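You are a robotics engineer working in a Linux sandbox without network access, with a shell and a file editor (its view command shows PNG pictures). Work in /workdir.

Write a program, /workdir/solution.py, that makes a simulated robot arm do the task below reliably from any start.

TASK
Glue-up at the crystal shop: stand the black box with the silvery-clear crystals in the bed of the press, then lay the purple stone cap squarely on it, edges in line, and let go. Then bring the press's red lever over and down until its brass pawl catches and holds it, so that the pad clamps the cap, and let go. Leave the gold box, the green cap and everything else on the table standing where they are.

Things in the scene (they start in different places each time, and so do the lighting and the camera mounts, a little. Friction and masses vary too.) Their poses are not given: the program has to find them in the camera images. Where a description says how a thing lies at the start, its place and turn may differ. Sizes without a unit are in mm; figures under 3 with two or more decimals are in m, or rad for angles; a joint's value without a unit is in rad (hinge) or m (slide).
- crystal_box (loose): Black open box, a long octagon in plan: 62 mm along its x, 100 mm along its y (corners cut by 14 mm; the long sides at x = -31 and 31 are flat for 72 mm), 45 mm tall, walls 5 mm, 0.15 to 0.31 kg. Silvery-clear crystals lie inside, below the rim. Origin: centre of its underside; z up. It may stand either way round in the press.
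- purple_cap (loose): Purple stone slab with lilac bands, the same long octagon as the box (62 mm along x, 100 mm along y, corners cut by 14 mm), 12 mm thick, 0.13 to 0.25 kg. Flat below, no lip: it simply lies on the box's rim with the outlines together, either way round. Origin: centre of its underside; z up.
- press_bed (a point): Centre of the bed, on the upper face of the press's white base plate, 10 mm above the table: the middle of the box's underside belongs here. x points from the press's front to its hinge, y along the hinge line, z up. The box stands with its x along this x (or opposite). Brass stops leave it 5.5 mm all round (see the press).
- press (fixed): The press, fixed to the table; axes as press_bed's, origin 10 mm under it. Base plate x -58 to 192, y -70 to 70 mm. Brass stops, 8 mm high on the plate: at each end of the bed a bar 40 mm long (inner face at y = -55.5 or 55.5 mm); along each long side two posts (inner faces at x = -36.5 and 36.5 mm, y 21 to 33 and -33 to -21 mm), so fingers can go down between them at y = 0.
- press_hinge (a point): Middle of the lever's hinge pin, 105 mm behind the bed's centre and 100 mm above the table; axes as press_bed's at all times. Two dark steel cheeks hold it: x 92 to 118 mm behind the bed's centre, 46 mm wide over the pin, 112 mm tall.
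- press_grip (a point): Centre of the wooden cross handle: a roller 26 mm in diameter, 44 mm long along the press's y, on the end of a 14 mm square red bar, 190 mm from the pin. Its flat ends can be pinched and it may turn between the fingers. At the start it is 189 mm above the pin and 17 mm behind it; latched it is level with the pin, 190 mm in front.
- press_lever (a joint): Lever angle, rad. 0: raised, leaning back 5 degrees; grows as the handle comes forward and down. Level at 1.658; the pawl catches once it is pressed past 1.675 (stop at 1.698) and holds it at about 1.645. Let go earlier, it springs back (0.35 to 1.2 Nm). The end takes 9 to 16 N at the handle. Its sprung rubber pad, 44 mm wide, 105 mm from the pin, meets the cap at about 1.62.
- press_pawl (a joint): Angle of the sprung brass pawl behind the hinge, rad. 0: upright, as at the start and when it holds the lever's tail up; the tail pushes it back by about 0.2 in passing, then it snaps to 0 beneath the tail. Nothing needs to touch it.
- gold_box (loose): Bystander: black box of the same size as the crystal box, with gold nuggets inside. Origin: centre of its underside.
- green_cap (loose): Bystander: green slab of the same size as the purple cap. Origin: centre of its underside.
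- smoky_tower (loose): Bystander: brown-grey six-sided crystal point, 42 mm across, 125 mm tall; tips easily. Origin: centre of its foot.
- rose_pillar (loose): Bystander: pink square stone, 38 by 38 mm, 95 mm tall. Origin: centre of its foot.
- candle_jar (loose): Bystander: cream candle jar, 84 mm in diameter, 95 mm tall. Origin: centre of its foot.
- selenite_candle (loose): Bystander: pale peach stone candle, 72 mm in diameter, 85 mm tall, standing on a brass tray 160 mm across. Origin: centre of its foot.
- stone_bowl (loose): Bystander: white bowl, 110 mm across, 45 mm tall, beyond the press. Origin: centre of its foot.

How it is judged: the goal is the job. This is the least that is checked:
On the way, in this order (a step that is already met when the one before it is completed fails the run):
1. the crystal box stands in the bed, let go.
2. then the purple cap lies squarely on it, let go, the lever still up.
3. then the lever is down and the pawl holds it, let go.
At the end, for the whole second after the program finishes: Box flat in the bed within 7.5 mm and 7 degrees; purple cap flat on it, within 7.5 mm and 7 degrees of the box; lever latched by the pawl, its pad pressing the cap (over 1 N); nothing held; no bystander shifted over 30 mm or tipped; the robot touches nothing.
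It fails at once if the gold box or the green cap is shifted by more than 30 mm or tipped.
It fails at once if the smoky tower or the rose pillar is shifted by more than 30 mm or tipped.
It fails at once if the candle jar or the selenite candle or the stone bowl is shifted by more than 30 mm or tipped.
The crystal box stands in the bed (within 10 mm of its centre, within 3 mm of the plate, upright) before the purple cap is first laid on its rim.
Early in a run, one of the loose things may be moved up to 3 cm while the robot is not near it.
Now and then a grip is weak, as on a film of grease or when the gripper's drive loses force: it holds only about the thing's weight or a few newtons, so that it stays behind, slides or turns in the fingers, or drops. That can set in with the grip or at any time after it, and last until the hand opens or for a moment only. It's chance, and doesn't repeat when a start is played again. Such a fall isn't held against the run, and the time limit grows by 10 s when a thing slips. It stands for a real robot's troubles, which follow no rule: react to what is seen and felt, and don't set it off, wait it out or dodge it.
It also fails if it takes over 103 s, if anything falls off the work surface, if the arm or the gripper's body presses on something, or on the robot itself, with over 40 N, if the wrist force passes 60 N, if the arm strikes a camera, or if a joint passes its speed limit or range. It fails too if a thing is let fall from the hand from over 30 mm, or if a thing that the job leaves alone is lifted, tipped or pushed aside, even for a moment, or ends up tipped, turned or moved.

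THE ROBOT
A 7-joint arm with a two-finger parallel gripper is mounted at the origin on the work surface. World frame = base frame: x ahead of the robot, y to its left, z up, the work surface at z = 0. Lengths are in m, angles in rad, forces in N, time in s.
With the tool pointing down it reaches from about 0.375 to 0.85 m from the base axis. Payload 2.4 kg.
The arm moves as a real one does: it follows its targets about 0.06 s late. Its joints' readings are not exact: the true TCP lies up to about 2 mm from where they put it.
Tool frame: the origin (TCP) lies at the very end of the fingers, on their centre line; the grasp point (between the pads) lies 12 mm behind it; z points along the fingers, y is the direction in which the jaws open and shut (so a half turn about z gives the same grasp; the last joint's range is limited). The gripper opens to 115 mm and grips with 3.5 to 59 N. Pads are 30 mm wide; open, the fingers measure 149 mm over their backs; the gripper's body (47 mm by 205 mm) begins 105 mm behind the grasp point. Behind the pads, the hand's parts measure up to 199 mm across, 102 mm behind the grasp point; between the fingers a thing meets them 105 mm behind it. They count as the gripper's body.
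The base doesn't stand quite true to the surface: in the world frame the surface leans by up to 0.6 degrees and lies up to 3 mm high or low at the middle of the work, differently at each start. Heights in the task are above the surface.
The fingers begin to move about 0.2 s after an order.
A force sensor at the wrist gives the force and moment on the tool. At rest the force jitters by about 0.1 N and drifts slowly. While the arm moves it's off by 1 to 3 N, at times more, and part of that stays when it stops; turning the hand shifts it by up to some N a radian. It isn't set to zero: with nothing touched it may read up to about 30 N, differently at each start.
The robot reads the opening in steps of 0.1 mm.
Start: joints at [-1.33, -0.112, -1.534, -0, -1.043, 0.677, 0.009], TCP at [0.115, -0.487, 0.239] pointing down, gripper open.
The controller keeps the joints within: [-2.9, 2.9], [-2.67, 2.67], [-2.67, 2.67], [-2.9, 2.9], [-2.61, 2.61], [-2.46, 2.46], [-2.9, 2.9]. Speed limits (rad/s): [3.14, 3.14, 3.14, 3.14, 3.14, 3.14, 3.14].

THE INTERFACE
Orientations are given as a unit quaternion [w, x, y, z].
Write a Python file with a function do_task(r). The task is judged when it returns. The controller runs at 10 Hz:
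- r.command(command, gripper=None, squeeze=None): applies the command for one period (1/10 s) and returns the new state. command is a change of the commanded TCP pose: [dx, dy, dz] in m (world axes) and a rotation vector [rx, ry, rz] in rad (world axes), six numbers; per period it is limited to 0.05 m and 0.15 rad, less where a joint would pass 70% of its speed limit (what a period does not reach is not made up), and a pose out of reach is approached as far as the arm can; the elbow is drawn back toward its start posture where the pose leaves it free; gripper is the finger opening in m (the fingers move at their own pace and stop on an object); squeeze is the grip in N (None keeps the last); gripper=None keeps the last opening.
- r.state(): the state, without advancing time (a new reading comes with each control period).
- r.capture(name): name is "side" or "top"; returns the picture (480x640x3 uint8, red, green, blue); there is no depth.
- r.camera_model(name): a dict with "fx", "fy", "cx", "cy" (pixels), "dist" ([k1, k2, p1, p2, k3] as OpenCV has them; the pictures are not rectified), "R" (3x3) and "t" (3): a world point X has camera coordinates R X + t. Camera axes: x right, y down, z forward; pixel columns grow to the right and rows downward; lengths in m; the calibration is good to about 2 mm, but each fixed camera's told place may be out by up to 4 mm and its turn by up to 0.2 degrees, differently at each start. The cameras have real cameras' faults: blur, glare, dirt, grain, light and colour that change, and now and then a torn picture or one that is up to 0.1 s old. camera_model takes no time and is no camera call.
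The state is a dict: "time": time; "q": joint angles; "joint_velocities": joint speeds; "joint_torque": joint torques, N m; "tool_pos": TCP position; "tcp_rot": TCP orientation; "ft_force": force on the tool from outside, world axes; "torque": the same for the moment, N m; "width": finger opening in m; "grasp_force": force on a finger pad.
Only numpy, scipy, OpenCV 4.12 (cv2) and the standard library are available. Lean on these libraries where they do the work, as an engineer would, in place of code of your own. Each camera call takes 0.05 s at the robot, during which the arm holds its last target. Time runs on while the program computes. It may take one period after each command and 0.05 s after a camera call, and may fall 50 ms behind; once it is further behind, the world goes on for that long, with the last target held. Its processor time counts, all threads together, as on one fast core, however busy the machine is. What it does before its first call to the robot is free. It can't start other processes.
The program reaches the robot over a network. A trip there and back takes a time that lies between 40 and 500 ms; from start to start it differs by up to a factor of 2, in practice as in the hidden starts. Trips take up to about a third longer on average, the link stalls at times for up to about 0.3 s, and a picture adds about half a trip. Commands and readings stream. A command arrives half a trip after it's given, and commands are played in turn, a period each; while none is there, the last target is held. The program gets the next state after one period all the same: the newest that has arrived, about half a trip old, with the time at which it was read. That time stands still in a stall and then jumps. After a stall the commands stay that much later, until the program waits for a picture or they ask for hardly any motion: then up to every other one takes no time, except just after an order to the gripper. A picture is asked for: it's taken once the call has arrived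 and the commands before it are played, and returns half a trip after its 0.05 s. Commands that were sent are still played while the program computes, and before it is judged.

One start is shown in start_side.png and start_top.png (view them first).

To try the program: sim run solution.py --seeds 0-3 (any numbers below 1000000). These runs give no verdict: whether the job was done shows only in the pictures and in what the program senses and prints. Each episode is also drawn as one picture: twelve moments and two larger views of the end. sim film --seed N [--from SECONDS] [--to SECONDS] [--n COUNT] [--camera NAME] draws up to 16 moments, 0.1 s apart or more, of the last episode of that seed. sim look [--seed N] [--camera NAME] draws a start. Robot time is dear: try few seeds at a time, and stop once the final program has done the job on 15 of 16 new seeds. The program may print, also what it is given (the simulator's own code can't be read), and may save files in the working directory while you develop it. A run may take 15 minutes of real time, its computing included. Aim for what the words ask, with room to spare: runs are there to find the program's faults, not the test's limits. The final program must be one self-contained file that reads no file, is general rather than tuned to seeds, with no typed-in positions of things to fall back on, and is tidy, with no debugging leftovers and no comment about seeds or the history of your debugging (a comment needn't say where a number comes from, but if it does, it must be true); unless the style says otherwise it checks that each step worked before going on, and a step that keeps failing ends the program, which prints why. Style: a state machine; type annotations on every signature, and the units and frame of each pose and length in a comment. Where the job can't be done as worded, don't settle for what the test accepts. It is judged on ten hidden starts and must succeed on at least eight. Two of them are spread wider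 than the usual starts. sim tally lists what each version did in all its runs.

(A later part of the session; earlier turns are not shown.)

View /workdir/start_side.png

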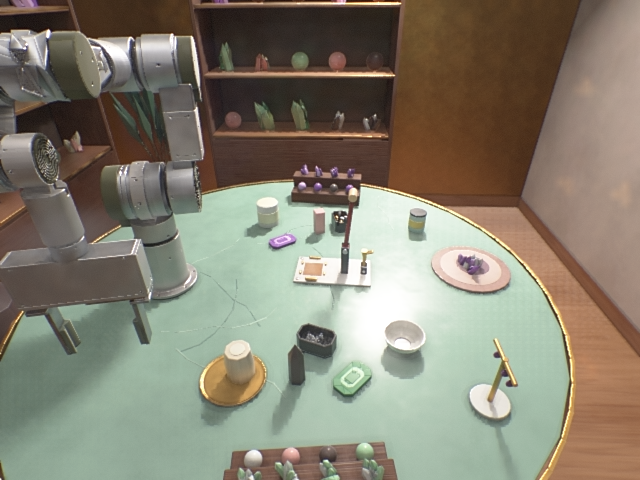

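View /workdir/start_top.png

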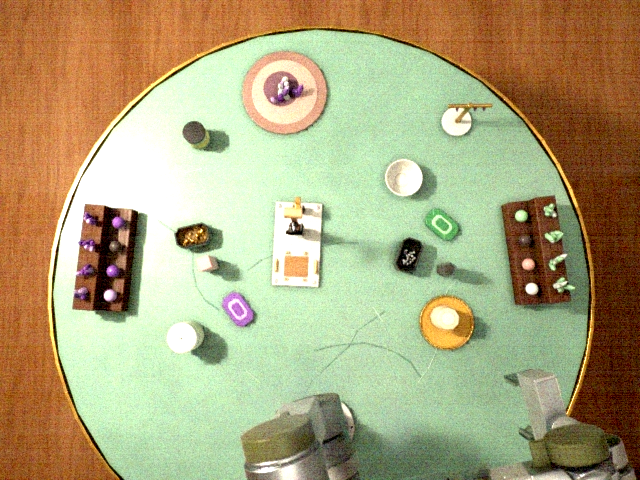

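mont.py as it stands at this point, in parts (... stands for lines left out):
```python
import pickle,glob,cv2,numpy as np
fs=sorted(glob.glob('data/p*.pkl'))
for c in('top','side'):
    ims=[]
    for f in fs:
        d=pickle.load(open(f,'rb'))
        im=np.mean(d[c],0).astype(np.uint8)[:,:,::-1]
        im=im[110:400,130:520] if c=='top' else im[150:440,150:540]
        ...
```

```bash
cd /workdir; cat > vis.py <<'E'
from __future__ import annotations

from dataclasses import dataclass, field, replace
from enum import Enum, auto
from typing import Any, Callable, Iterable

import cv2
import numpy as np
from scipy import ndimage
from scipy.optimize import least_squares
from scipy.spatial.transform import Rotation

Array = np.ndarray

# ---------------------------------------------------------------- geometry
# Things, in m, in their own frames.
WIDTH, LENGTH, CHAMFER = 0.062, 0.100, 0.014  # outline of boxes and caps
BOX_HEIGHT, CAP_HEIGHT = 0.045, 0.012
BAND = (0.035, 0.053, 0.007)  # centre line of a cap's pale band: x, y, chamfer
TOWER_HEIGHT, CANDLE_HEIGHT, BOWL_HEIGHT = 0.125, 0.100, 0.045

# The press, in m, in the bed frame; heights are above the table.
BED_HEIGHT, STOP_HEIGHT = 0.010, 0.018
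PLATE = (-0.058, 0.192, -0.070, 0.070)  # x from, x to, y from, y to
CORK = (-0.030, 0.030, -0.034, 0.034)  # the mat in the bed, as seen in the pictures
UPRIGHT = (0.070, 0.190, -0.025, 0.025)  # holds cheeks, pawl and the raised lever
BAR_FACE, POST_FACE, POST_MIDDLE = 0.0555, 0.0365, 0.027
HINGE_X, HINGE_HEIGHT, LEVER_LENGTH = 0.105, 0.100, 0.190
ROLLER_LENGTH, LEVER_TOP = 0.044, 0.302
LEVER_LEVEL, LEVER_PAD, LEVER_STOP = 1.658, 1.62, 1.698  # lever angles, rad

# The map of the table: world frame, rows along x, columns along y, m.
CELL = 0.003
MAP_X, MAP_Y = np.arange(0.15, 0.92, CELL), np.arange(-0.62, 0.62, CELL)
MAP_XY = np.stack(np.meshgrid(MAP_X, MAP_Y, indexing="ij"), axis=-1)


class StepFailed(Exception):
    """A step did not work; the message says why."""


@dataclass(frozen=True)
class Pose:
    """A thing lying flat, in the world frame."""

    xy: Array  # centre, m
    yaw: float  # heading of its x axis, rad
    base: float = 0.0  # height of its underside above the table, m

    def to_world(self, local: Any) -> Array:
        """World xy (m) of points given in the thing's frame (m)."""
        return self.xy + np.asarray(local) @ turn(self.yaw).T

    def to_local(self, world: Array) -> Array:
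        """Points in the thing's frame (m) from world xy (m)."""
        return (world - self.xy) @ turn(self.yaw)


def turn(angle: float) -> Array:
    """Plane rotation matrix for an angle in rad."""
    return np.array([[np.cos(angle), -np.sin(angle)], [np.sin(angle), np.cos(angle)]])


def wrap_half(angle: float) -> float:
    """The angle (rad) modulo half turns, within a quarter turn of zero."""
    return (angle + np.pi / 2) % np.pi - np.pi / 2


def lift(xy: Array, z: Any) -> Array:
    """Points (..., 3) from xy (..., 2) and heights, all in m."""
    return np.concatenate([xy, np.broadcast_to(z, xy.shape[:-1])[..., None]], axis=-1)


def octagon(width: float = WIDTH, length: float = LENGTH, cut: float = CHAMFER) -> Array:
    """Corners (m, own frame) of a long octagon, anticlockwise."""
    a, b = width / 2, length / 2
    half = np.array([[a, cut - b], [a, b - cut], [a - cut, b], [cut - a, b]])
    return np.vstack([half, -half])


def rectangle(x0: float, x1: float, y0: float, y1: float) -> Array:
    """Corners (m) of a rectangle, anticlockwise."""
    return np.array([[x0, y0], [x1, y0], [x1, y1], [x0, y1]])


def sides(corners: Array) -> tuple[Array, Array]:
    """The outward normals of a convex polygon's sides, and their lengths (m)."""
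    along = np.roll(corners, -1, axis=0) - corners
    lengths = np.linalg.norm(along, axis=1)
    return along[:, ::-1] * [1, -1] / lengths[:, None], lengths


def outside(corners: Array, points: Array) -> Array:
    """How far (m) points lie outside a convex polygon's sides; negative inside."""
    normals, _ = sides(corners)
    return (points @ normals.T - (corners * normals).sum(axis=1)).max(axis=-1)


def outline(corners: Array, spacing: float) -> tuple[Array, Array]:
    """Points (m) along a polygon's sides, clear of the corners, and their normals."""
    points, normals = [], []
    for a, b, normal, length in zip(corners, np.roll(corners, -1, axis=0), *sides(corners)):
        shares = np.linspace(0, 1, max(round(length / spacing), 2) + 1)[1:-1]
        points.extend(a + shares[:, None] * (b - a))
        normals.extend([normal] * len(shares))
    return np.array(points), np.array(normals)


# ------------------------------------------------------------------ vision
class Camera:
    """A fixed camera. Points are world xy and height above the table, in m."""

    def __init__(self, model: dict[str, Any]) -> None:
        self.model = model
        self.shift = np.zeros(3)  # added to a point to cancel calibration error, m

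    @property
    def centre(self) -> Array:
        """Where the camera is (world frame, m)."""
        return -np.asarray(self.model["R"]).T @ self.model["t"] - self.shift

    def project(self, points: Array) -> Array:
        """Pixels (column, row) of points (..., 3)."""
        m = self.model
        local = (points + self.shift) @ np.asarray(m["R"]).T + m["t"]
        x, y = local[..., 0] / local[..., 2], local[..., 1] / local[..., 2]
        k1, k2, p1, p2, k3 = m["dist"]
        rr = x * x + y * y
        radial = 1 + rr * (k1 + rr * (k2 + rr * k3))
        u = x * radial + 2 * p1 * x * y + p2 * (rr + 2 * x * x)
        v = y * radial + 2 * p2 * x * y + p1 * (rr + 2 * y * y)
        return np.stack([m["fx"] * u + m["cx"], m["fy"] * v + m["cy"]], axis=-1)

    def sample(self, image: Array, points: Array) -> Array:
        """The picture's values at a two-dimensional array of points."""
        pixels = self.project(points).astype(np.float32)
        return cv2.remap(image, pixels, None, cv2.INTER_LINEAR, borderMode=cv2.BORDER_REPLICATE)

    def slide(self, xy: Array, height: float, new_height: float) -> Array:
        """Where the sight line through xy at one height passes another (m)."""
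        eye = self.centre
        return eye[:2] + (xy - eye[:2]) * (eye[2] - new_height) / (eye[2] - height)


@dataclass(frozen=True)
class View:
    """A picture (float RGB, 0 to 255) with the camera that took it."""

    camera: Camera
    image: Array

    def plan(self, height: float) -> Array:
        """The picture laid out on the map, true for things at this height (m)."""
        return self.camera.sample(self.image, lift(MAP_XY, height))

    def colours(self, pose: Pose, local: Array, height: float) -> Array:
        """RGB at points (m, the thing's frame) at a height (m) over its underside."""
        points = lift(pose.to_world(local), pose.base + height)
        return self.camera.sample(self.image, points[None])[0]


def brightness(rgb: Array) -> Array:
    """Compressed brightness, so that a black box stands out from its shadow."""
    return np.sqrt(rgb.mean(axis=-1) + 4)


def paleness(rgb: Array) -> Array:
    """Low on strong colours, high on pale ones."""
    return np.sqrt(rgb.min(axis=-1) + 4)


def purpleness(rgb: Array) -> Array:
    """Positive on the purple cap, negative on the green one and on the table."""
    return (rgb[..., 0] + rgb[..., 2]) / 2 - rgb[..., 1]


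def warmth(rgb: Array) -> Array:
    """High on cork, brass and gold."""
    return (rgb[..., 0] - rgb[..., 2]) / (rgb[..., 0] + rgb[..., 2] + 20)


def match(plan: Array, template: Callable[[Array], Array], noise: float, yaws: Array,
          count: int, least: float) -> list[tuple[float, Pose]]:
    """The best separate matches of a turned template on the map, best first.

    The template maps points (m, own frame) to values, NaN where anything goes.
    Scores are normalised correlations; contrast below `noise` is discounted.
    """
    steps = np.arange(-24, 25) * CELL
    patch = np.stack(np.meshgrid(steps, steps, indexing="ij"), axis=-1)
    plan = plan - plan.mean()
    scores = []
    for yaw in yaws:
        values = template(patch @ turn(yaw))
        known = ~np.isnan(values)
        weight = (known / known.sum()).astype(np.float32)
        kernel = np.nan_to_num((values - np.nanmean(values)) / np.nanstd(values)) * weight
        variance = cv2.filter2D(plan * plan, -1, weight) - cv2.filter2D(plan, -1, weight) ** 2
        scores.append(cv2.filter2D(plan, -1, kernel.astype(np.float32))
                      / np.sqrt(np.maximum(variance, 0) + noise ** 2))
    best = np.max(scores, axis=0)
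    best[:, np.abs(MAP_Y) > 0.54] = 0
    found = []
    while len(found) < count and best.max() > least:
        row, column = np.unravel_index(best.argmax(), best.shape)
        yaw = yaws[np.argmax([score[row, column] for score in scores])]
        found.append((float(best[row, column]), Pose(MAP_XY[row, column], float(yaw))))
        cv2.circle(best, (int(column), int(row)), round(WIDTH / CELL), 0, -1)
    return found


@dataclass(frozen=True)
class Edge:
    """An outline to be found in a picture."""

    points: Array  # m, the thing's frame
    normals: Array
    heights: Any  # above the thing's underside, m
    feature: Array  # picture that rises outward across the edge, or peaks on a ridge
    weights: Any = 1.0
    ridge: bool = False


def locate(camera: Camera, edge: Edge, pose: Pose, reach: float) -> tuple[Array, Array]:
    """World points (m) of the edge within `reach` (m) of its place, and their weights."""
    step = 0.0005
    offsets = np.arange(-reach - 0.004, reach + 0.0041, step)
    local = edge.points[:, None] + offsets[:, None] * edge.normals[:, None]
    heights = pose.base + np.reshape(edge.heights, (-1, 1))
    profiles = camera.sample(edge.feature, lift(pose.to_world(local), heights))
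    response = ndimage.gaussian_filter1d(profiles, 3.0, axis=1, order=2 if edge.ridge else 1,
                                         mode="nearest") * (-1 if edge.ridge else 1)
    response[:, np.abs(offsets) > reach] = 0
    peak = np.maximum(response.max(axis=1), 1e-9)
    near = np.abs(offsets - offsets[response.argmax(axis=1), None]) < 0.004
    crest = np.maximum(response - 0.5 * peak[:, None], 0) * near + 1e-12
    shift = crest @ offsets / crest.sum(axis=1)
    weights = np.minimum(peak / np.percentile(peak, 70), 1) * edge.weights
    return pose.to_world(edge.points + shift[:, None] * edge.normals), weights


def refine(camera: Camera, edges: list[Edge], pose: Pose, spread: Array) -> Pose:
    """Fit a pose to edges, each of which may be swollen by about its `spread` (m)."""
    points = np.vstack([edge.points for edge in edges])
    normals = np.vstack([edge.normals for edge in edges])
    group = np.concatenate([np.full(len(edge.points), i) for i, edge in enumerate(edges)])

    def misses(x: Array, seen: Array, weights: Array) -> Array:
        gaps = ((Pose(x[:2], x[2]).to_local(seen) - points) * normals).sum(axis=1) - x[3:][group]
        return np.concatenate([gaps * weights / 0.0007, x[3:] / spread])

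    for reach in (0.007, 0.005, 0.004):
        seen, weights = zip(*(locate(camera, edge, pose, reach) for edge in edges))
        start = np.concatenate([pose.xy, [pose.yaw], np.zeros(len(edges))])
        x = least_squares(misses, start, args=(np.vstack(seen), np.concatenate(weights)),
                          loss="soft_l1", x_scale="jac", max_nfev=15).x
        pose = Pose(x[:2], float(x[2]), pose.base)
    if DEBUG is not None:
        DEBUG.append((x[3:], np.median(np.abs(misses(x, np.vstack(seen), np.concatenate(weights))))))
    return pose

DEBUG = None

def bed_template(points: Array) -> Array:
    """Warmth of the bed: the cork mat and the two brass bars on the white plate."""
    cork = np.clip(0.5 - outside(rectangle(*CORK), points) / CELL, 0, 1)
    bars = np.clip(0.5 - outside(rectangle(0, 0.02, BAR_FACE, 0.062), np.abs(points)) / CELL, 0, 1)
    return np.where(outside(rectangle(-0.055, 0.055, -0.068, 0.068), points) < 0, cork + bars, np.nan)


def box_template(points: Array) -> Array:
    """Brightness of a box: dark walls on a brighter ground, whatever lies inside."""
    gap = outside(octagon(), points)
    return np.where((gap > -0.012) & (gap < 0.014), np.clip(gap / 0.003, -1, 1), np.nan)


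def cap_template(points: Array) -> Array:
    """Paleness of a cap: a strongly coloured slab with a pale band."""
    gap = outside(octagon(), points)
    band = np.clip(1.7 - np.abs(outside(octagon(*BAND), points)) / CELL, 0, 1)
    return np.where(gap < 0.008, band + 0.6 * np.clip(0.5 + gap / CELL, 0, 1), np.nan)


def fit_bed(view: View, guess: Pose) -> Pose:
    """Refine the bed: the cork gives its place, the plate's long sides its heading."""
    red, blue = view.image[..., 0].copy(), view.image[..., 2].copy()
    edges = [Edge(*outline(rectangle(*CORK), 0.005), 0.0, blue)]
    points, normals = outline(rectangle(*PLATE), 0.008)
    for normal in ((0, 1), (0, -1), (-1, 0)):
        side = normals @ normal > 0.5
        edges.append(Edge(points[side], normals[side], 0.0, -red))
    return refine(view.camera, edges, guess, np.array([0.002, 0.01, 0.01, 0.01]))


def find_bed(view: View) -> Pose:
    """The press's bed; its x axis points away from the robot."""
    found = match(warmth(view.plan(BED_HEIGHT)), bed_template, 0.02,
                  np.radians(np.arange(-48, 49, 6)), 1, 0.6)
    if not found:
        raise StepFailed("the press is not seen")
    if DEBUG is not None: DEBUG.append(round(found[0][0],2))
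    return fit_bed(view, fit_bed(view, replace(found[0][1], base=BED_HEIGHT)))


def support(xy: Array, bed: Pose) -> float:
    """Height (m) on which a thing centred at world xy rests: the plate or the table."""
    return BED_HEIGHT if outside(rectangle(*PLATE), bed.to_local(xy)) < 0 else 0.0


def fit_box(view: View, guess: Pose) -> Pose:
    """Refine a box. Where a wall faces the camera only its hazy foot shows."""
    points, normals = outline(octagon(), 0.004)
    facing = ((guess.to_local(view.camera.centre[:2]) - points) * normals).sum(axis=1)
    edge = Edge(points, normals, np.where(facing > 0, 0.0, BOX_HEIGHT), brightness(view.image),
                np.where(facing > 0.08, 0.4, 1.0))
    return refine(view.camera, [edge], guess, np.array([0.0003]))


def find_boxes(view: View, bed: Pose) -> tuple[Pose | None, list[Pose]]:
    """The crystal box, if it is seen, and any other box."""
    height = 0.6 * BOX_HEIGHT
    inside = outline(octagon(0.03, 0.06, 0.008), 0.003)[0]
    inside = np.vstack([inside * share for share in (0.3, 0.65, 1.0)])
    walls = outline(octagon(0.054, 0.092, 0.012), 0.004)[0]
    boxes = []
    for score, guess in match(brightness(view.plan(height)), box_template, 0.2,
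                              np.radians(np.arange(0, 180, 12)), 6, 0.6):
        wall = np.median(view.colours(guess, walls, height), axis=0)
        ground = np.median(view.colours(guess, walls * 1.6, height), axis=0)
        content = view.colours(guess, inside, height)
        glints = content[np.argsort(content.sum(axis=1))[-len(content) // 3:]].mean(axis=0)
        is_box = wall.max() < 0.8 * ground.max() and purpleness(wall) < 12 and wall[1] - wall[0] < 25
        if DEBUG is not None: DEBUG.append(('b', round(score,2), guess.xy.round(2).tolist(), wall.round().tolist(), ground.round().tolist(), (glints-wall).round().tolist(), round(float(warmth(glints-wall)),2)))
        if is_box and len(boxes) < 2:
            pose = fit_box(view, replace(guess, base=support(guess.xy, bed)))
            boxes.append((float(warmth(glints - wall)), pose))
    boxes.sort(key=lambda box: box[0])
    poses = [pose for _, pose in boxes]
    if boxes and boxes[0][0] < 0.2:
        return poses[0], poses[1:]
    return None, poses


def fit_cap(view: View, guess: Pose) -> Pose:
    """Refine the purple cap on its outline and its band."""
    points, normals = outline(octagon(), 0.004)
    facing = ((guess.to_local(view.camera.centre[:2]) - points) * normals).sum(axis=1)
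    rim = Edge(points, normals, np.where(facing > 0, 0.003, CAP_HEIGHT), -purpleness(view.image), 0.6)
    band = Edge(*outline(octagon(*BAND), 0.003), CAP_HEIGHT, view.image[..., 1].copy(), ridge=True)
    return refine(view.camera, [rim, band], guess, np.array([0.002, 0.002]))


def find_caps(view: View, bed: Pose, box: Pose | None) -> tuple[Pose | None, list[Pose]]:
    """The purple cap, if it is seen, and any other cap. The purple one may lie on `box`."""
    stone = outline(octagon(0.052, 0.082, 0.012), 0.004)[0]
    purple, others = None, []
    for score, guess in match(paleness(view.plan(CAP_HEIGHT)), cap_template, 0.15,
                              np.radians(np.arange(0, 180, 12)), 6, 0.45):
        colour = np.median(view.colours(guess, stone, CAP_HEIGHT), axis=0)
        if DEBUG is not None: DEBUG.append(('c', round(score,2), guess.xy.round(2).tolist(), colour.round().tolist()))
        if purple is None and min(colour[0], colour[2]) > colour[1] + 6:
            base = support(guess.xy, bed)
            if box is not None and outside(octagon(), box.to_local(guess.xy)) < 0:
                base = box.base + BOX_HEIGHT
            xy = view.camera.slide(guess.xy, CAP_HEIGHT, base + CAP_HEIGHT)
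            purple = fit_cap(view, Pose(xy, guess.yaw, base))
        elif not others and purpleness(colour) < -15:
            others.append(guess)
    return purple, others
E
cat > tv.py <<'E'
import pickle,glob,cv2,numpy as np,time,sys
import vis; from vis import *
def sets():
    out=[]
    for f in sorted(glob.glob('data/p*.pkl')):
        d=pickle.load(open(f,'rb')); out.append((f[5:8],d['top_m'],np.median(d['top'][:3],0).astype(np.float32),d['side_m'],np.median(d['side'][:3],0).astype(np.float32)))
    m=dict(out[0][1]);R=np.array([[0,-1,0],[-.9968,0,-.08],[.08,0,-.9968]]);m['R']=R;m['t']=np.array([-.008,.526,1.485])
    for f in sorted(glob.glob('looks/t*.png')):
        out.append((f[7:10],m,cv2.imread(f)[:,:,::-1].astype(np.float32),None,None))
    return out
if __name__=='__main__':
  tiles=[]
  for n,m,im,sm,sim_ in sets():
    v=View(Camera(m),im); vis.DEBUG=D=[]; t=time.process_time()
    bed=find_bed(v); box,ob=find_boxes(v,bed); cap,oc=find_caps(v,bed,None)
    print(n,'bed',bed.xy.round(3),round(np.degrees(bed.yaw),1),D[0],'t',round(time.process_time()-t,2),box is not None,len(ob),cap is not None,len(oc))
    for e in D[2:]:
        if isinstance(e[0],str): print('    ',*e[1:],e[0])
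        elif '-v' in sys.argv: print('      fit',(e[0]*1e3).round(1),round(e[1],2))
    g=(255*np.clip(im/np.percentile(im[150:350,150:500],97),0,1)**.7).astype(np.uint8)[:,:,::-1].copy()
    row=[]
    for p,poly,h in((bed,rectangle(*CORK),0),(box,octagon(),BOX_HEIGHT),(cap,octagon(),CAP_HEIGHT)):
        if p is None: row.append(np.zeros((200,200,3),np.uint8));continue
        s=np.linspace(-.08,.08,200);G=np.stack(np.meshgrid(s,s,indexing='ij'),-1)
        a=v.camera.sample(g,lift(p.to_world(G),p.base+h))
        for pl in [poly]+([rectangle(*PLATE)] if p is bed else []):
            cv2.polylines(a,[(((pl[:,::-1]+.08)/.16*199)*16).astype(np.int32)],True,(0,0,255),1,cv2.LINE_AA,4)
        row.append(a)
    cv2.putText(row[0],n,(3,15),0,.5,(255,0,0),2); tiles.append(np.hstack(row))
  while len(tiles)%21: tiles.append(tiles[0]*0)
  for k in range(len(tiles)//21): cv2.imwrite(f'pics/fit{k}.png',np.vstack([np.hstack(tiles[i:i+3]) for i in range(21*k,21*k+21,3)]))
E
python tv.py -v | cut -c1-150 | head -330
```

View /workdir/pics/fit0.png

```text
p00 bed [0.464 0.082] 3.0 0.93 t 6.4 True 1 True 1
      fit [-0.1  1.9 -0.5  0.4] 0.36
     0.87 [0.43, -0.3] [39.0, 43.0, 39.0] [161.0, 206.0, 179.0] [126.0, 125.0, 130.0] -0.02 b
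      fit [-2.1] 0.5
     0.75 [0.87, 0.35] [79.0, 93.0, 79.0] [206.0, 255.0, 228.0] [28.0, 25.0, 15.0] 0.22 b
      fit [-1.5] 0.63
     0.74 [0.4, 0.24] [72.0, 59.0, 39.0] [189.0, 235.0, 204.0] [122.0, 92.0, 43.0] 0.43 b
     0.68 [0.46, 0.09] [253.0, 203.0, 163.0] [255.0, 255.0, 254.0] [1.0, 2.0, -8.0] 0.7 b
     0.63 [0.23, 0.28] [111.0, 138.0, 116.0] [176.0, 220.0, 192.0] [-10.0, -12.0, -12.0] -0.91 b
     0.62 [0.59, 0.32] [132.0, 225.0, 156.0] [225.0, 255.0, 244.0] [110.0, 30.0, 92.0] 0.08 b
     0.68 [0.63, -0.3] [157.0, 101.0, 199.0] c
      fit [-0.1 -1.1] 0.32
     0.53 [0.59, 0.33] [139.0, 238.0, 162.0] c
p01 bed [0.441 0.06 ] -14.1 0.92 t 5.85 True 1 True 1
      fit [ 1.2  0.4 -1.5 -0.7] 0.33
     0.86 [0.4, -0.22] [19.0, 16.0, 2.0] [92.0, 122.0, 93.0] [88.0, 57.0, 22.0] 0.5 b
      fit [-1.4] 0.34
     0.79 [0.56, 0.3] [22.0, 25.0, 17.0] [125.0, 158.0, 123.0] [98.0, 92.0, 89.0] 0.04 b
      fit [-1.3] 0.45
     0.69 [0.87, 0.36] [38.0, 49.0, 32.0] [136.0, 171.0, 133.0] [20.0, 15.0, 7.0] 0.29 b
     0.65 [0.44, 0.07] [170.0, 129.0, 86.0] [216.0, 202.0, 174.0] [13.0, 2.0, -7.0] 0.76 b
     0.63 [0.26, 0.36] [52.0, 71.0, 49.0] [117.0, 149.0, 116.0] [-7.0, -10.0, -8.0] 0.18 b
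     0.61 [0.44, 0.25] [108.0, 137.0, 103.0] [138.0, 172.0, 136.0] [-44.0, -49.0, -41.0] 0.04 b
     0.69 [0.53, -0.33] [86.0, 44.0, 100.0] c
      fit [-0.1 -1.3] 0.29
     0.55 [0.34, 0.22] [66.0, 130.0, 70.0] c
p02 bed [ 0.553 -0.043] 0.1 0.91 t 6.81 True 1 True 1
      fit [ 0.6  1.  -0.4 -0. ] 0.36
     0.9 [0.57, -0.32] [62.0, 59.0, 45.0] [156.0, 201.0, 176.0] [130.0, 93.0, 39.0] 0.48 b
      fit [-0.7] 0.52
     0.87 [0.5, 0.15] [68.0, 81.0, 80.0] [183.0, 231.0, 207.0] [95.0, 91.0, 93.0] 0.01 b
      fit [-1.4] 0.3
     0.7 [0.87, 0.36] [90.0, 110.0, 94.0] [185.0, 234.0, 204.0] [29.0, 21.0, 11.0] 0.31 b
     0.64 [0.55, -0.03] [232.0, 207.0, 180.0] [254.0, 253.0, 245.0] [7.0, -7.0, -17.0] 2.46 b
     0.61 [0.46, 0.28] [191.0, 229.0, 209.0] [203.0, 248.0, 226.0] [-16.0, -16.0, -13.0] 0.39 b
     0.65 [0.42, -0.18] [113.0, 200.0, 135.0] c
     0.57 [0.56, 0.43] [209.0, 149.0, 250.0] c
      fit [-0.  -1.3] 0.3
p03 bed [0.484 0.062] -6.4 0.93 t 6.87 True 1 True 1
      fit [ 1.1 -0.9 -1.4 -1.4] 0.4
     0.81 [0.38, 0.23] [23.0, 23.0, 14.0] [106.0, 144.0, 126.0] [63.0, 38.0, 9.0] 0.59 b
      fit [-1.2] 0.47
     0.78 [0.57, 0.31] [15.0, 23.0, 20.0] [118.0, 157.0, 138.0] [94.0, 93.0, 98.0] -0.02 b
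      fit [-0.5] 0.5
     0.71 [0.85, 0.37] [62.0, 78.0, 71.0] [145.0, 189.0, 167.0] [12.0, 10.0, 3.0] 0.25 b
     0.61 [0.45, -0.41] [97.0, 59.0, 133.0] c
      fit [-0.2 -1.3] 0.33
     0.57 [0.43, -0.2] [53.0, 123.0, 74.0] c
p04 bed [0.535 0.032] -14.7 0.92 t 6.06 True 1 True 1
      fit [ 1.1  0.5 -1.5 -0.3] 0.41
     0.79 [0.37, 0.23] [57.0, 54.0, 26.0] [150.0, 187.0, 150.0] [106.0, 69.0, 32.0] 0.47 b
      fit [-0.7] 0.33
     0.76 [0.86, 0.35] [64.0, 71.0, 53.0] [173.0, 216.0, 173.0] [28.0, 27.0, 17.0] 0.18 b
      fit [-1.2] 0.48
     0.76 [0.57, 0.32] [37.0, 35.0, 24.0] [165.0, 206.0, 166.0] [99.0, 100.0, 104.0] -0.02 b
     0.66 [0.54, 0.04] [194.0, 145.0, 92.0] [230.0, 217.0, 179.0] [17.0, 12.0, 11.0] 0.12 b
     0.65 [0.27, 0.32] [93.0, 112.0, 83.0] [153.0, 187.0, 149.0] [-2.0, -2.0, -2.0] 0.05 b
     0.66 [0.49, -0.27] [135.0, 83.0, 154.0] c
      fit [ 0.1 -1.5] 0.19
     0.62 [0.6, -0.38] [68.0, 133.0, 72.0] c
p05 bed [0.445 0.023] -12.8 0.93 t 7.46 False 2 True 1
      fit [ 1.4 -0.  -1.5  0. ] 0.36
     0.85 [0.38, -0.24] [34.0, 26.0, 13.0] [114.0, 136.0, 116.0] [98.0, 65.0, 30.0] 0.46 b
      fit [-1.4] 0.58
     0.77 [0.87, 0.36] [44.0, 49.0, 40.0] [131.0, 158.0, 131.0] [4.0, -0.0, -7.0] 0.65 b
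      fit [-1.3] 0.33
     0.77 [0.53, 0.47] [24.0, 22.0, 19.0] [137.0, 164.0, 140.0] [96.0, 91.0, 94.0] 0.01 b
     0.6 [0.45, 0.03] [172.0, 122.0, 83.0] [212.0, 185.0, 167.0] [24.0, 22.0, 18.0] 0.09 b
     0.66 [0.58, -0.25] [125.0, 65.0, 146.0] c
      fit [-0. -1.] 0.44
     0.46 [0.37, 0.23] [94.0, 159.0, 101.0] c
p06 bed [0.527 0.008] -7.5 0.94 t 7.17 True 1 True 1
      fit [ 0.4  0.9 -1.2 -1. ] 0.39
     0.81 [0.62, -0.32] [37.0, 45.0, 50.0] [112.0, 153.0, 146.0] [99.0, 102.0, 113.0] -0.06 b
      fit [-0.4] 0.58
     0.78 [0.83, 0.33] [133.0, 166.0, 167.0] [222.0, 255.0, 255.0] [-6.0, -9.0, -29.0] -1.5 b
     0.7 [0.55, 0.35] [75.0, 85.0, 81.0] [170.0, 223.0, 220.0] [102.0, 70.0, 34.0] 0.43 b
      fit [-0.5] 0.36
     0.62 [0.23, 0.3] [91.0, 128.0, 122.0] [157.0, 211.0, 202.0] [-4.0, -6.0, -5.0] 0.05 b
     0.58 [0.42, -0.21] [79.0, 159.0, 113.0] c
     0.47 [0.43, 0.25] [168.0, 119.0, 242.0] c
      fit [ 0.  -1.5] 0.31
p07 bed [0.481 0.023] -9.4 0.93 t 5.13 True 1 True 1
      fit [ 0.8  1.1 -1.1  0.7] 0.45
     0.88 [0.42, -0.21] [56.0, 54.0, 31.0] [157.0, 193.0, 159.0] [118.0, 76.0, 33.0] 0.5 b
      fit [-1.7] 0.32
     0.81 [0.36, 0.35] [48.0, 48.0, 38.0] [167.0, 200.0, 166.0] [99.0, 97.0, 99.0] -0.0 b
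      fit [-2.1] 0.3
     0.79 [0.87, 0.36] [79.0, 87.0, 70.0] [193.0, 238.0, 194.0] [22.0, 18.0, 7.0] 0.3 b
     0.69 [0.43, -0.42] [147.0, 175.0, 137.0] [178.0, 218.0, 178.0] [-21.0, -18.0, -11.0] 0.87 b
     0.64 [0.48, 0.03] [231.0, 186.0, 128.0] [255.0, 255.0, 239.0] [14.0, 4.0, 8.0] 0.14 b
     0.71 [0.53, -0.31] [173.0, 106.0, 199.0] c
      fit [-0.1 -1.2] 0.34
     0.55 [0.62, 0.39] [116.0, 201.0, 125.0] c
100 bed [0.45  0.051] 9.2 0.92 t 4.78 True 1 True 1
      fit [ 1.1  0.4 -1.5 -0.1] 0.38
     0.8 [0.4, 0.21] [61.0, 45.0, 22.0] [158.0, 188.0, 151.0] [103.0, 71.0, 31.0] 0.46 b
      fit [-1.2] 0.35
     0.79 [0.58, 0.34] [33.0, 33.0, 24.0] [149.0, 179.0, 144.0] [101.0, 94.0, 94.0] 0.03 b
      fit [-1.] 0.31
     0.79 [0.87, 0.38] [50.0, 59.0, 43.0] [149.0, 178.0, 139.0] [6.0, -1.0, -4.0] 0.44 b
     0.68 [0.45, -0.2] [79.0, 138.0, 78.0] [145.0, 174.0, 137.0] [94.0, 85.0, 77.0] 0.09 b
     0.64 [0.33, 0.35] [104.0, 125.0, 94.0] [179.0, 210.0, 169.0] [-20.0, -26.0, -21.0] -0.07 b
     0.75 [0.57, -0.34] [135.0, 78.0, 143.0] c
      fit [-0.1 -1.5] 0.23
     0.65 [0.44, -0.2] [80.0, 144.0, 79.0] c
101 bed [ 0.593 -0.142] 2.3 0.91 t 4.6 True 1 True 1
      fit [ 1.6  2.  -0.5  0.9] 0.41
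     0.86 [0.46, -0.15] [53.0, 54.0, 49.0] [172.0, 210.0, 182.0] [137.0, 133.0, 138.0] -0.0 b
      fit [-0.8] 0.52
     0.74 [0.39, 0.23] [112.0, 103.0, 87.0] [200.0, 236.0, 211.0] [94.0, 67.0, 33.0] 0.41 b
      fit [-0.1] 0.41
     0.66 [0.57, -0.35] [95.0, 173.0, 110.0] c
     0.58 [0.59, 0.3] [202.0, 142.0, 234.0] c
      fit [ 0.2 -1.2] 0.2
102 bed [0.478 0.099] -6.7 0.92 t 4.62 True 1 True 1
      fit [ 0.4 -0.3 -1.7 -0.4] 0.44
     0.88 [0.55, -0.27] [44.0, 49.0, 46.0] [151.0, 191.0, 165.0] [104.0, 101.0, 103.0] 0.01 b
      fit [-1.9] 0.43
     0.78 [0.85, 0.37] [81.0, 98.0, 86.0] [180.0, 225.0, 195.0] [17.0, 10.0, 2.0] 0.4 b
      fit [-0.9] 0.48
     0.69 [0.58, 0.4] [80.0, 85.0, 74.0] [212.0, 254.0, 228.0] [120.0, 80.0, 36.0] 0.48 b
     0.65 [0.45, 0.27] [193.0, 235.0, 207.0] [207.0, 254.0, 224.0] [-55.0, -64.0, -57.0] -0.02 b
     0.64 [0.48, 0.11] [239.0, 194.0, 158.0] [255.0, 255.0, 251.0] [11.0, 3.0, -2.0] 0.44 b
     0.68 [0.44, -0.32] [150.0, 99.0, 187.0] c
      fit [-0.4 -1.5] 0.28
     0.53 [0.34, 0.23] [140.0, 218.0, 158.0] c
103 bed [ 0.514 -0.029] 13.2 0.91 t 4.7 True 1 True 1
      fit [ 1.4  1.4 -0.8 -0.7] 0.42
     0.89 [0.52, -0.26] [37.0, 38.0, 28.0] [150.0, 181.0, 145.0] [97.0, 89.0, 90.0] 0.03 b
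      fit [-2.1] 0.59
     0.85 [0.92, 0.39] [122.0, 137.0, 115.0] [192.0, 230.0, 186.0] [-5.0, -7.0, -6.0] 0.1 b
      fit [-2.7] 0.06
     0.79 [0.6, 0.34] [61.0, 49.0, 29.0] [181.0, 215.0, 177.0] [125.0, 94.0, 52.0] 0.37 b
     0.6 [0.31, 0.32] [119.0, 135.0, 106.0] [164.0, 189.0, 154.0] [-3.0, -3.0, -4.0] 0.06 b
     0.75 [0.41, -0.2] [169.0, 106.0, 181.0] c
      fit [ 0.1 -1.1] 0.27
     0.59 [0.44, 0.24] [104.0, 179.0, 107.0] c
104 bed [ 0.545 -0.121] -4.9 0.93 t 4.68 True 1 True 1
      fit [ 1.4  0.9 -1.  -0.1] 0.36
     0.86 [0.62, -0.33] [3.0, 0.0, 0.0] [55.0, 72.0, 55.0] [75.0, 45.0, 11.0] 0.6 b
      fit [-0.3] 0.6
     0.7 [0.56, 0.42] [47.0, 58.0, 47.0] [94.0, 112.0, 95.0] [9.0, 3.0, 8.0] 0.04 b
      fit [-0.6] 0.48
     0.68 [0.37, -0.23] [32.0, 71.0, 35.0] [71.0, 89.0, 71.0] [61.0, 55.0, 51.0] 0.08 b
     0.64 [0.54, -0.11] [115.0, 77.0, 48.0] [158.0, 139.0, 126.0] [13.0, 7.0, 3.0] 0.28 b
     0.62 [0.91, 0.39] [15.0, 20.0, 14.0] [88.0, 110.0, 89.0] [25.0, 30.0, 26.0] -0.01 b
     0.61 [0.44, 0.32] [88.0, 105.0, 85.0] [100.0, 121.0, 99.0] [-42.0, -50.0, -45.0] -0.04 b
     0.65 [0.47, 0.18] [90.0, 44.0, 104.0] c
      fit [ 0.3 -1.3] 0.21
     0.6 [0.37, -0.23] [32.0, 73.0, 35.0] c
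105 bed [0.47  0.059] 14.9 0.92 t 5.04 True 1 True 1
      fit [-0.1  2.6  0.3  1.7] 0.49
     0.89 [0.46, -0.32] [60.0, 67.0, 51.0] [191.0, 245.0, 188.0] [139.0, 140.0, 136.0] 0.01 b
      fit [-0.9] 0.5
     0.69 [0.59, 0.31] [116.0, 122.0, 88.0] [253.0, 255.0, 250.0] [125.0, 90.0, 42.0] 0.45 b
      fit [-0.2] 0.52
     0.64 [0.47, 0.07] [255.0, 255.0, 197.0] [255.0, 255.0, 255.0] [0.0, 0.0, -12.0] 1.51 b
     0.61 [0.38, 0.21] [179.0, 255.0, 183.0] [255.0, 255.0, 254.0] [69.0, 0.0, 63.0] 0.04 b
     0.67 [0.6, -0.33] [208.0, 145.0, 231.0] c
      fit [ 0.4 -0.9] 0.35
     0.49 [0.38, 0.21] [184.0, 255.0, 190.0] c
106 bed [ 0.552 -0.046] 0.3 0.94 t 5.76 False 2 True 1
      fit [ 1.2  0.1 -2.3 -1.8] 0.29
     0.77 [0.83, 0.33] [33.0, 43.0, 25.0] [79.0, 94.0, 74.0] [4.0, -3.0, -7.0] 0.69 b
      fit [-0.4] 0.73
     0.69 [0.57, 0.33] [3.0, 0.0, 0.0] [57.0, 75.0, 55.0] [50.0, 30.0, 6.0] 0.57 b
      fit [-0.4] 0.39
     0.66 [0.57, -0.36] [0.0, 0.0, 0.0] [31.0, 47.0, 31.0] [27.0, 26.0, 23.0] 0.05 b
     0.61 [0.43, 0.33] [49.0, 64.0, 45.0] [60.0, 79.0, 58.0] [-22.0, -22.0, -19.0] 0.14 b
     0.66 [0.42, -0.22] [9.0, 46.0, 11.0] c
     0.62 [0.46, 0.12] [53.0, 18.0, 63.0] c
      fit [-0.2 -1.5] 0.24
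107 bed [0.585 0.086] 3.0 0.94 t 4.46 True 1 True 1
      fit [ 0.3  0.4 -1.7  0.8] 0.47
     0.87 [0.46, -0.2] [61.0, 63.0, 54.0] [178.0, 212.0, 183.0] [102.0, 97.0, 104.0] -0.01 b
      fit [-2.1] 0.53
     0.84 [0.59, -0.41] [52.0, 46.0, 32.0] [123.0, 150.0, 126.0] [85.0, 51.0, 13.0] 0.6 b
      fit [-0.6] 0.52
     0.64 [0.58, 0.1] [238.0, 188.0, 141.0] [255.0, 255.0, 253.0] [14.0, 10.0, 8.0] 0.14 b
     0.57 [0.53, 0.36] [204.0, 129.0, 234.0] c
      fit [-0.6 -1.3] 0.29
     0.53 [0.45, 0.21] [126.0, 211.0, 138.0] c
108 bed [ 0.523 -0.093] -6.7 0.92 t 4.6 True 1 True 1
      fit [ 1.6  1.1 -0.8 -0.2] 0.39
     0.83 [0.58, -0.43] [21.0, 17.0, 7.0] [76.0, 100.0, 81.0] [83.0, 56.0, 26.0] 0.44 b
      fit [-0.1] 0.44
     0.75 [0.86, 0.34] [47.0, 53.0, 42.0] [123.0, 154.0, 128.0] [18.0, 18.0, 9.0] 0.19 b
      fit [-0.2] 0.49
     0.71 [0.61, 0.3] [44.0, 45.0, 40.0] [136.0, 165.0, 140.0] [60.0, 61.0, 62.0] -0.01 b
     0.62 [0.42, 0.29] [130.0, 153.0, 134.0] [148.0, 176.0, 152.0] [-38.0, -50.0, -44.0] -0.1 b
     0.62 [0.53, -0.08] [164.0, 125.0, 86.0] [197.0, 184.0, 166.0] [12.0, 8.0, -1.0] 0.4 b
     0.67 [0.4, -0.23] [102.0, 60.0, 121.0] c
      fit [ 0.3 -0.7] 0.34
     0.57 [0.34, 0.2] [89.0, 138.0, 95.0] c
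109 bed [0.502 0.145] -6.9 0.92 t 5.16 True 1 True 1
      fit [ 0.3  1.8 -0.   1.6] 0.41
     0.87 [0.48, -0.3] [44.0, 45.0, 42.0] [163.0, 197.0, 172.0] [154.0, 145.0, 149.0] 0.02 b
      fit [-2.4] 0.47
     0.86 [0.62, -0.36] [42.0, 36.0, 26.0] [135.0, 164.0, 143.0] [92.0, 56.0, 20.0] 0.54 b
      fit [-0.4] 0.44
     0.7 [0.92, 0.38] [171.0, 171.0, 169.0] [255.0, 255.0, 255.0] [26.0, 25.0, 25.0] 0.01 b
     0.62 [0.5, 0.15] [255.0, 221.0, 173.0] [255.0, 255.0, 255.0] [0.0, 1.0, -3.0] 0.19 b
     0.53 [0.66, 0.31] [197.0, 133.0, 225.0] c
      fit [ 0.2 -1.2] 0.19
     0.52 [0.36, 0.21] [159.0, 246.0, 173.0] c
110 bed [0.48  0.038] 8.7 0.91 t 5.75 True 1 True 1
      fit [ 0.9  1.5 -1.1  0.5] 0.46
     0.86 [0.49, -0.18] [37.0, 37.0, 32.0] [170.0, 203.0, 171.0] [136.0, 129.0, 128.0] 0.03 b
      fit [-1.9] 0.28
     0.78 [0.86, 0.34] [85.0, 92.0, 76.0] [199.0, 236.0, 197.0] [22.0, 16.0, 5.0] 0.35 b
      fit [-0.4] 0.6
     0.67 [0.56, -0.39] [98.0, 168.0, 105.0] [175.0, 209.0, 176.0] [107.0, 80.0, 90.0] 0.08 b
     0.65 [0.26, 0.29] [170.0, 189.0, 163.0] [240.0, 255.0, 237.0] [-31.0, -41.0, -34.0] -0.07 b
     0.61 [0.48, 0.05] [255.0, 217.0, 167.0] [255.0, 255.0, 243.0] [0.0, 7.0, 6.0] -0.22 b
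     0.61 [0.39, 0.21] [101.0, 89.0, 77.0] [214.0, 243.0, 213.0] [107.0, 77.0, 39.0] 0.41 b
     0.71 [0.56, -0.39] [98.0, 172.0, 106.0] c
     0.58 [0.61, 0.27] [223.0, 149.0, 244.0] c
      fit [-0.1 -1.4] 0.23
111 bed [0.501 0.079] -6.1 0.95 t 5.32 True 1 True 1
      fit [ 1.1 -0.4 -1.9 -0.6] 0.43
     0.83 [0.38, 0.2] [1.0, 0.0, 0.0] [36.0, 47.0, 29.0] [44.0, 23.0, 6.0] 0.53 b
      fit [-1.4] 0.46
     0.81 [0.52, 0.36] [0.0, 0.0, 0.0] [56.0, 69.0, 46.0] [41.0, 37.0, 31.0] 0.11 b
      fit [-0.2] 0.41
     0.79 [0.86, 0.37] [5.0, 7.0, 2.0] [57.0, 72.0, 47.0] [11.0, 12.0, 6.0] 0.12 b
     0.71 [0.41, -0.17] [12.0, 42.0, 8.0] [46.0, 59.0, 37.0] [47.0, 42.0, 37.0] 0.09 b
     0.73 [0.48, -0.32] [44.0, 10.0, 46.0] c
      fit [-0.4 -1.4] 0.32
     0.72 [0.41, -0.17] [13.0, 44.0, 8.0] c
112 bed [0.458 0.114] -17.3 0.93 t 5.26 True 1 True 1
      fit [ 1.3  0.4 -1.4  0. ] 0.5
     0.89 [0.6, -0.35] [3.0, 1.0, 0.0] [46.0, 63.0, 49.0] [46.0, 22.0, 5.0] 0.58 b
      fit [-0.] 0.37
     0.89 [0.92, 0.37] [23.0, 27.0, 21.0] [71.0, 92.0, 74.0] [14.0, 21.0, 18.0] -0.08 b
      fit [-2.8] 0.15
     0.81 [0.56, 0.37] [9.0, 12.0, 9.0] [82.0, 101.0, 84.0] [48.0, 44.0, 46.0] 0.01 b
     0.66 [0.31, 0.33] [45.0, 59.0, 47.0] [72.0, 88.0, 72.0] [-2.0, -4.0, -3.0] 0.03 b
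     0.75 [0.5, -0.21] [61.0, 25.0, 75.0] c
      fit [ 0.  -0.6] 0.45
     0.56 [0.35, 0.21] [37.0, 79.0, 43.0] c
113 bed [ 0.524 -0.079] 3.9 0.92 t 5.18 True 1 True 1
      fit [ 0.1  1.4 -1.3  0.1] 0.53
     0.88 [0.5, -0.43] [42.0, 40.0, 39.0] [130.0, 155.0, 136.0] [113.0, 108.0, 111.0] 0.01 b
      fit [-0.9] 0.43
     0.78 [0.86, 0.33] [93.0, 108.0, 95.0] [218.0, 252.0, 223.0] [28.0, 17.0, 9.0] 0.34 b
      fit [-1.2] 0.44
     0.7 [0.56, 0.34] [88.0, 81.0, 65.0] [220.0, 253.0, 228.0] [127.0, 86.0, 38.0] 0.48 b
     0.64 [0.25, 0.24] [114.0, 135.0, 118.0] [175.0, 205.0, 181.0] [-6.0, -7.0, -6.0] 0.06 b
     0.6 [0.51, 0.21] [215.0, 145.0, 245.0] c
      fit [-0.3 -1.5] 0.31
     0.57 [0.39, -0.25] [109.0, 183.0, 123.0] c
114 bed [ 0.491 -0.022] 6.1 0.94 t 5.53 True 1 False 1
      fit [ 1.6  1.4 -0.5 -0.4] 0.31
     0.64 [0.86, 0.3] [16.0, 27.0, 10.0] [66.0, 84.0, 61.0] [-7.0, -9.0, -7.0] -0.1 b
      fit [-1.3] 0.66
     0.62 [0.5, -0.4] [0.0, 0.0, 0.0] [21.0, 33.0, 18.0] [41.0, 37.0, 33.0] 0.08 b
      fit [1.1] 0.31
     0.61 [0.44, -0.21] [6.0, 39.0, 6.0] c
115 bed [0.539 0.096] 12.0 0.87 t 5.01 True 1 True 1
      fit [ 1.6  0.9 -0.7 -0.4] 0.34
     0.8 [0.66, -0.35] [30.0, 25.0, 19.0] [78.0, 92.0, 77.0] [61.0, 43.0, 19.0] 0.43 b
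      fit [0.2] 0.32
     0.66 [0.92, 0.38] [113.0, 123.0, 123.0] [146.0, 169.0, 154.0] [12.0, 18.0, 9.0] 0.06 b
      fit [-1.6] 0.57
     0.64 [0.45, 0.27] [45.0, 51.0, 51.0] [103.0, 124.0, 108.0] [52.0, 46.0, 49.0] 0.03 b
     0.65 [0.4, -0.24] [94.0, 58.0, 107.0] c
      fit [ 0.1 -1.4] 0.39
     0.53 [0.57, 0.32] [115.0, 162.0, 126.0] c
116 bed [ 0.517 -0.085] 10.2 0.89 t 4.96 True 1 True 0
      fit [-0.   2.5  0.5  1.2] 0.36
     0.78 [0.47, 0.1] [118.0, 132.0, 137.0] [252.0, 255.0, 255.0] [99.0, 91.0, 85.0] 0.07 b
      fit [-0.3] 0.41
     0.75 [0.63, -0.34] [163.0, 177.0, 170.0] [215.0, 252.0, 231.0] [58.0, 34.0, 16.0] 0.44 b
      fit [0.5] 0.25
     0.64 [0.43, -0.28] [222.0, 171.0, 253.0] c
      fit [ 0.3 -1.2] 0.18
117 bed [ 0.535 -0.08 ] -4.6 0.95 t 4.95 True 1 False 1
      fit [ 1.3  0.8 -1.4 -0.3] 0.4
     0.85 [0.5, -0.33] [0.0, 0.0, 0.0] [32.0, 53.0, 32.0] [35.0, 36.0, 31.0] 0.05 b
      fit [0.1] 0.57
     0.82 [0.38, -0.25] [0.0, 1.0, 0.0] [36.0, 57.0, 37.0] [43.0, 21.0, 1.0] 0.65 b
      fit [0.] 0.47
     0.8 [0.86, 0.35] [5.0, 14.0, 4.0] [67.0, 95.0, 69.0] [9.0, 5.0, 2.0] 0.23 b
     0.66 [0.53, -0.07] [64.0, 46.0, 14.0] [97.0, 95.0, 75.0] [9.0, 5.0, 5.0] 0.11 b
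     0.61 [0.4, -0.44] [31.0, 44.0, 23.0] [45.0, 64.0, 39.0] [-8.0, -4.0, 0.0] -0.72 b
     0.61 [0.42, 0.18] [14.0, 57.0, 17.0] c
118 bed [ 0.524 -0.   ] 11.2 0.88 t 5.2 True 1 True 0
      fit [-0.2  2.5 -0.8  0.7] 0.4
     0.89 [0.55, -0.28] [89.0, 88.0, 83.0] [209.0, 243.0, 210.0] [128.0, 125.0, 129.0] -0.0 b
      fit [-1.8] 0.41
     0.74 [0.43, 0.17] [142.0, 134.0, 116.0] [251.0, 255.0, 254.0] [108.0, 81.0, 33.0] 0.46 b
      fit [-0.6] 0.41
     0.63 [0.26, 0.3] [166.0, 188.0, 164.0] [255.0, 255.0, 255.0] [-13.0, -17.0, -15.0] -0.24 b
     0.61 [0.46, -0.44] [180.0, 194.0, 162.0] [236.0, 255.0, 230.0] [-13.0, -7.0, -4.0] -3.45 b
     0.63 [0.36, -0.32] [236.0, 157.0, 254.0] c
      fit [ 0.1 -1.1] 0.35
119 bed [0.571 0.043] -12.1 0.94 t 4.53 True 1 True 1
      fit [0.6 1.8 0.6 2.5] 0.38
     0.76 [0.48, 0.26] [78.0, 79.0, 71.0] [224.0, 255.0, 228.0] [103.0, 101.0, 106.0] -0.01 b
      fit [-0.4] 0.26
     0.76 [0.63, 0.39] [80.0, 75.0, 55.0] [205.0, 249.0, 211.0] [130.0, 88.0, 39.0] 0.48 b
      fit [0.1] 0.26
     0.62 [0.57, 0.06] [255.0, 223.0, 167.0] [255.0, 255.0, 250.0] [0.0, 5.0, 5.0] -0.2 b
     0.62 [0.57, -0.36] [115.0, 197.0, 126.0] [189.0, 232.0, 193.0] [106.0, 56.0, 88.0] 0.09 b
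     0.61 [0.46, -0.45] [173.0, 211.0, 176.0] [187.0, 223.0, 186.0] [-32.0, -37.0, -32.0] -0.0 b
     0.71 [0.48, -0.13] [207.0, 137.0, 234.0] c
      fit [ 0.4 -1.3] 0.19
     0.66 [0.57, -0.36] [115.0, 202.0, 126.0] c
120 bed [ 0.502 -0.015] 6.2 0.92 t 4.57 True 1 False 0
      fit [ 0.7  1.1 -1.6 -0.9] 0.4
     0.9 [0.63, -0.33] [31.0, 34.0, 28.0] [113.0, 149.0, 124.0] [102.0, 102.0, 103.0] -0.0 b
      fit [-2.] 0.72
     0.75 [0.86, 0.36] [73.0, 90.0, 71.0] [180.0, 233.0, 195.0] [28.0, 21.0, 13.0] 0.26 b
      fit [-1.2] 0.63
     0.72 [0.38, -0.21] [86.0, 100.0, 83.0] [135.0, 175.0, 147.0] [50.0, 31.0, 15.0] 0.41 b
121 bed [0.534 0.043] 3.6 0.94 t 5.09 True 1 True 1
      fit [ 1.2  0.3 -1.7 -0.4] 0.39
     0.86 [0.44, -0.2] [0.0, 0.0, 0.0] [41.0, 56.0, 42.0] [40.0, 18.0, 3.0] 0.6 b
      fit [-0.1] 0.4
     0.79 [0.85, 0.37] [2.0, 4.0, 2.0] [44.0, 59.0, 44.0] [11.0, 12.0, 6.0] 0.14 b
      fit [-0.8] 0.53
     0.69 [0.47, 0.31] [0.0, 0.0, 0.0] [49.0, 65.0, 52.0] [33.0, 30.0, 29.0] 0.05 b
     0.63 [0.28, 0.29] [24.0, 35.0, 24.0] [54.0, 70.0, 54.0] [-2.0, -2.0, -3.0] 0.05 b
     0.74 [0.46, -0.4] [42.0, 13.0, 52.0] c
      fit [-0.2 -1.3] 0.29
     0.47 [0.35, 0.24] [22.0, 62.0, 27.0] c
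122 bed [0.506 0.046] 6.8 0.93 t 4.57 False 2 True 1
      fit [ 1.  -0.4 -2.  -1.4] 0.31
     0.83 [0.56, -0.37] [0.0, 0.0, 0.0] [38.0, 55.0, 41.0] [48.0, 26.0, 8.0] 0.54 b
```

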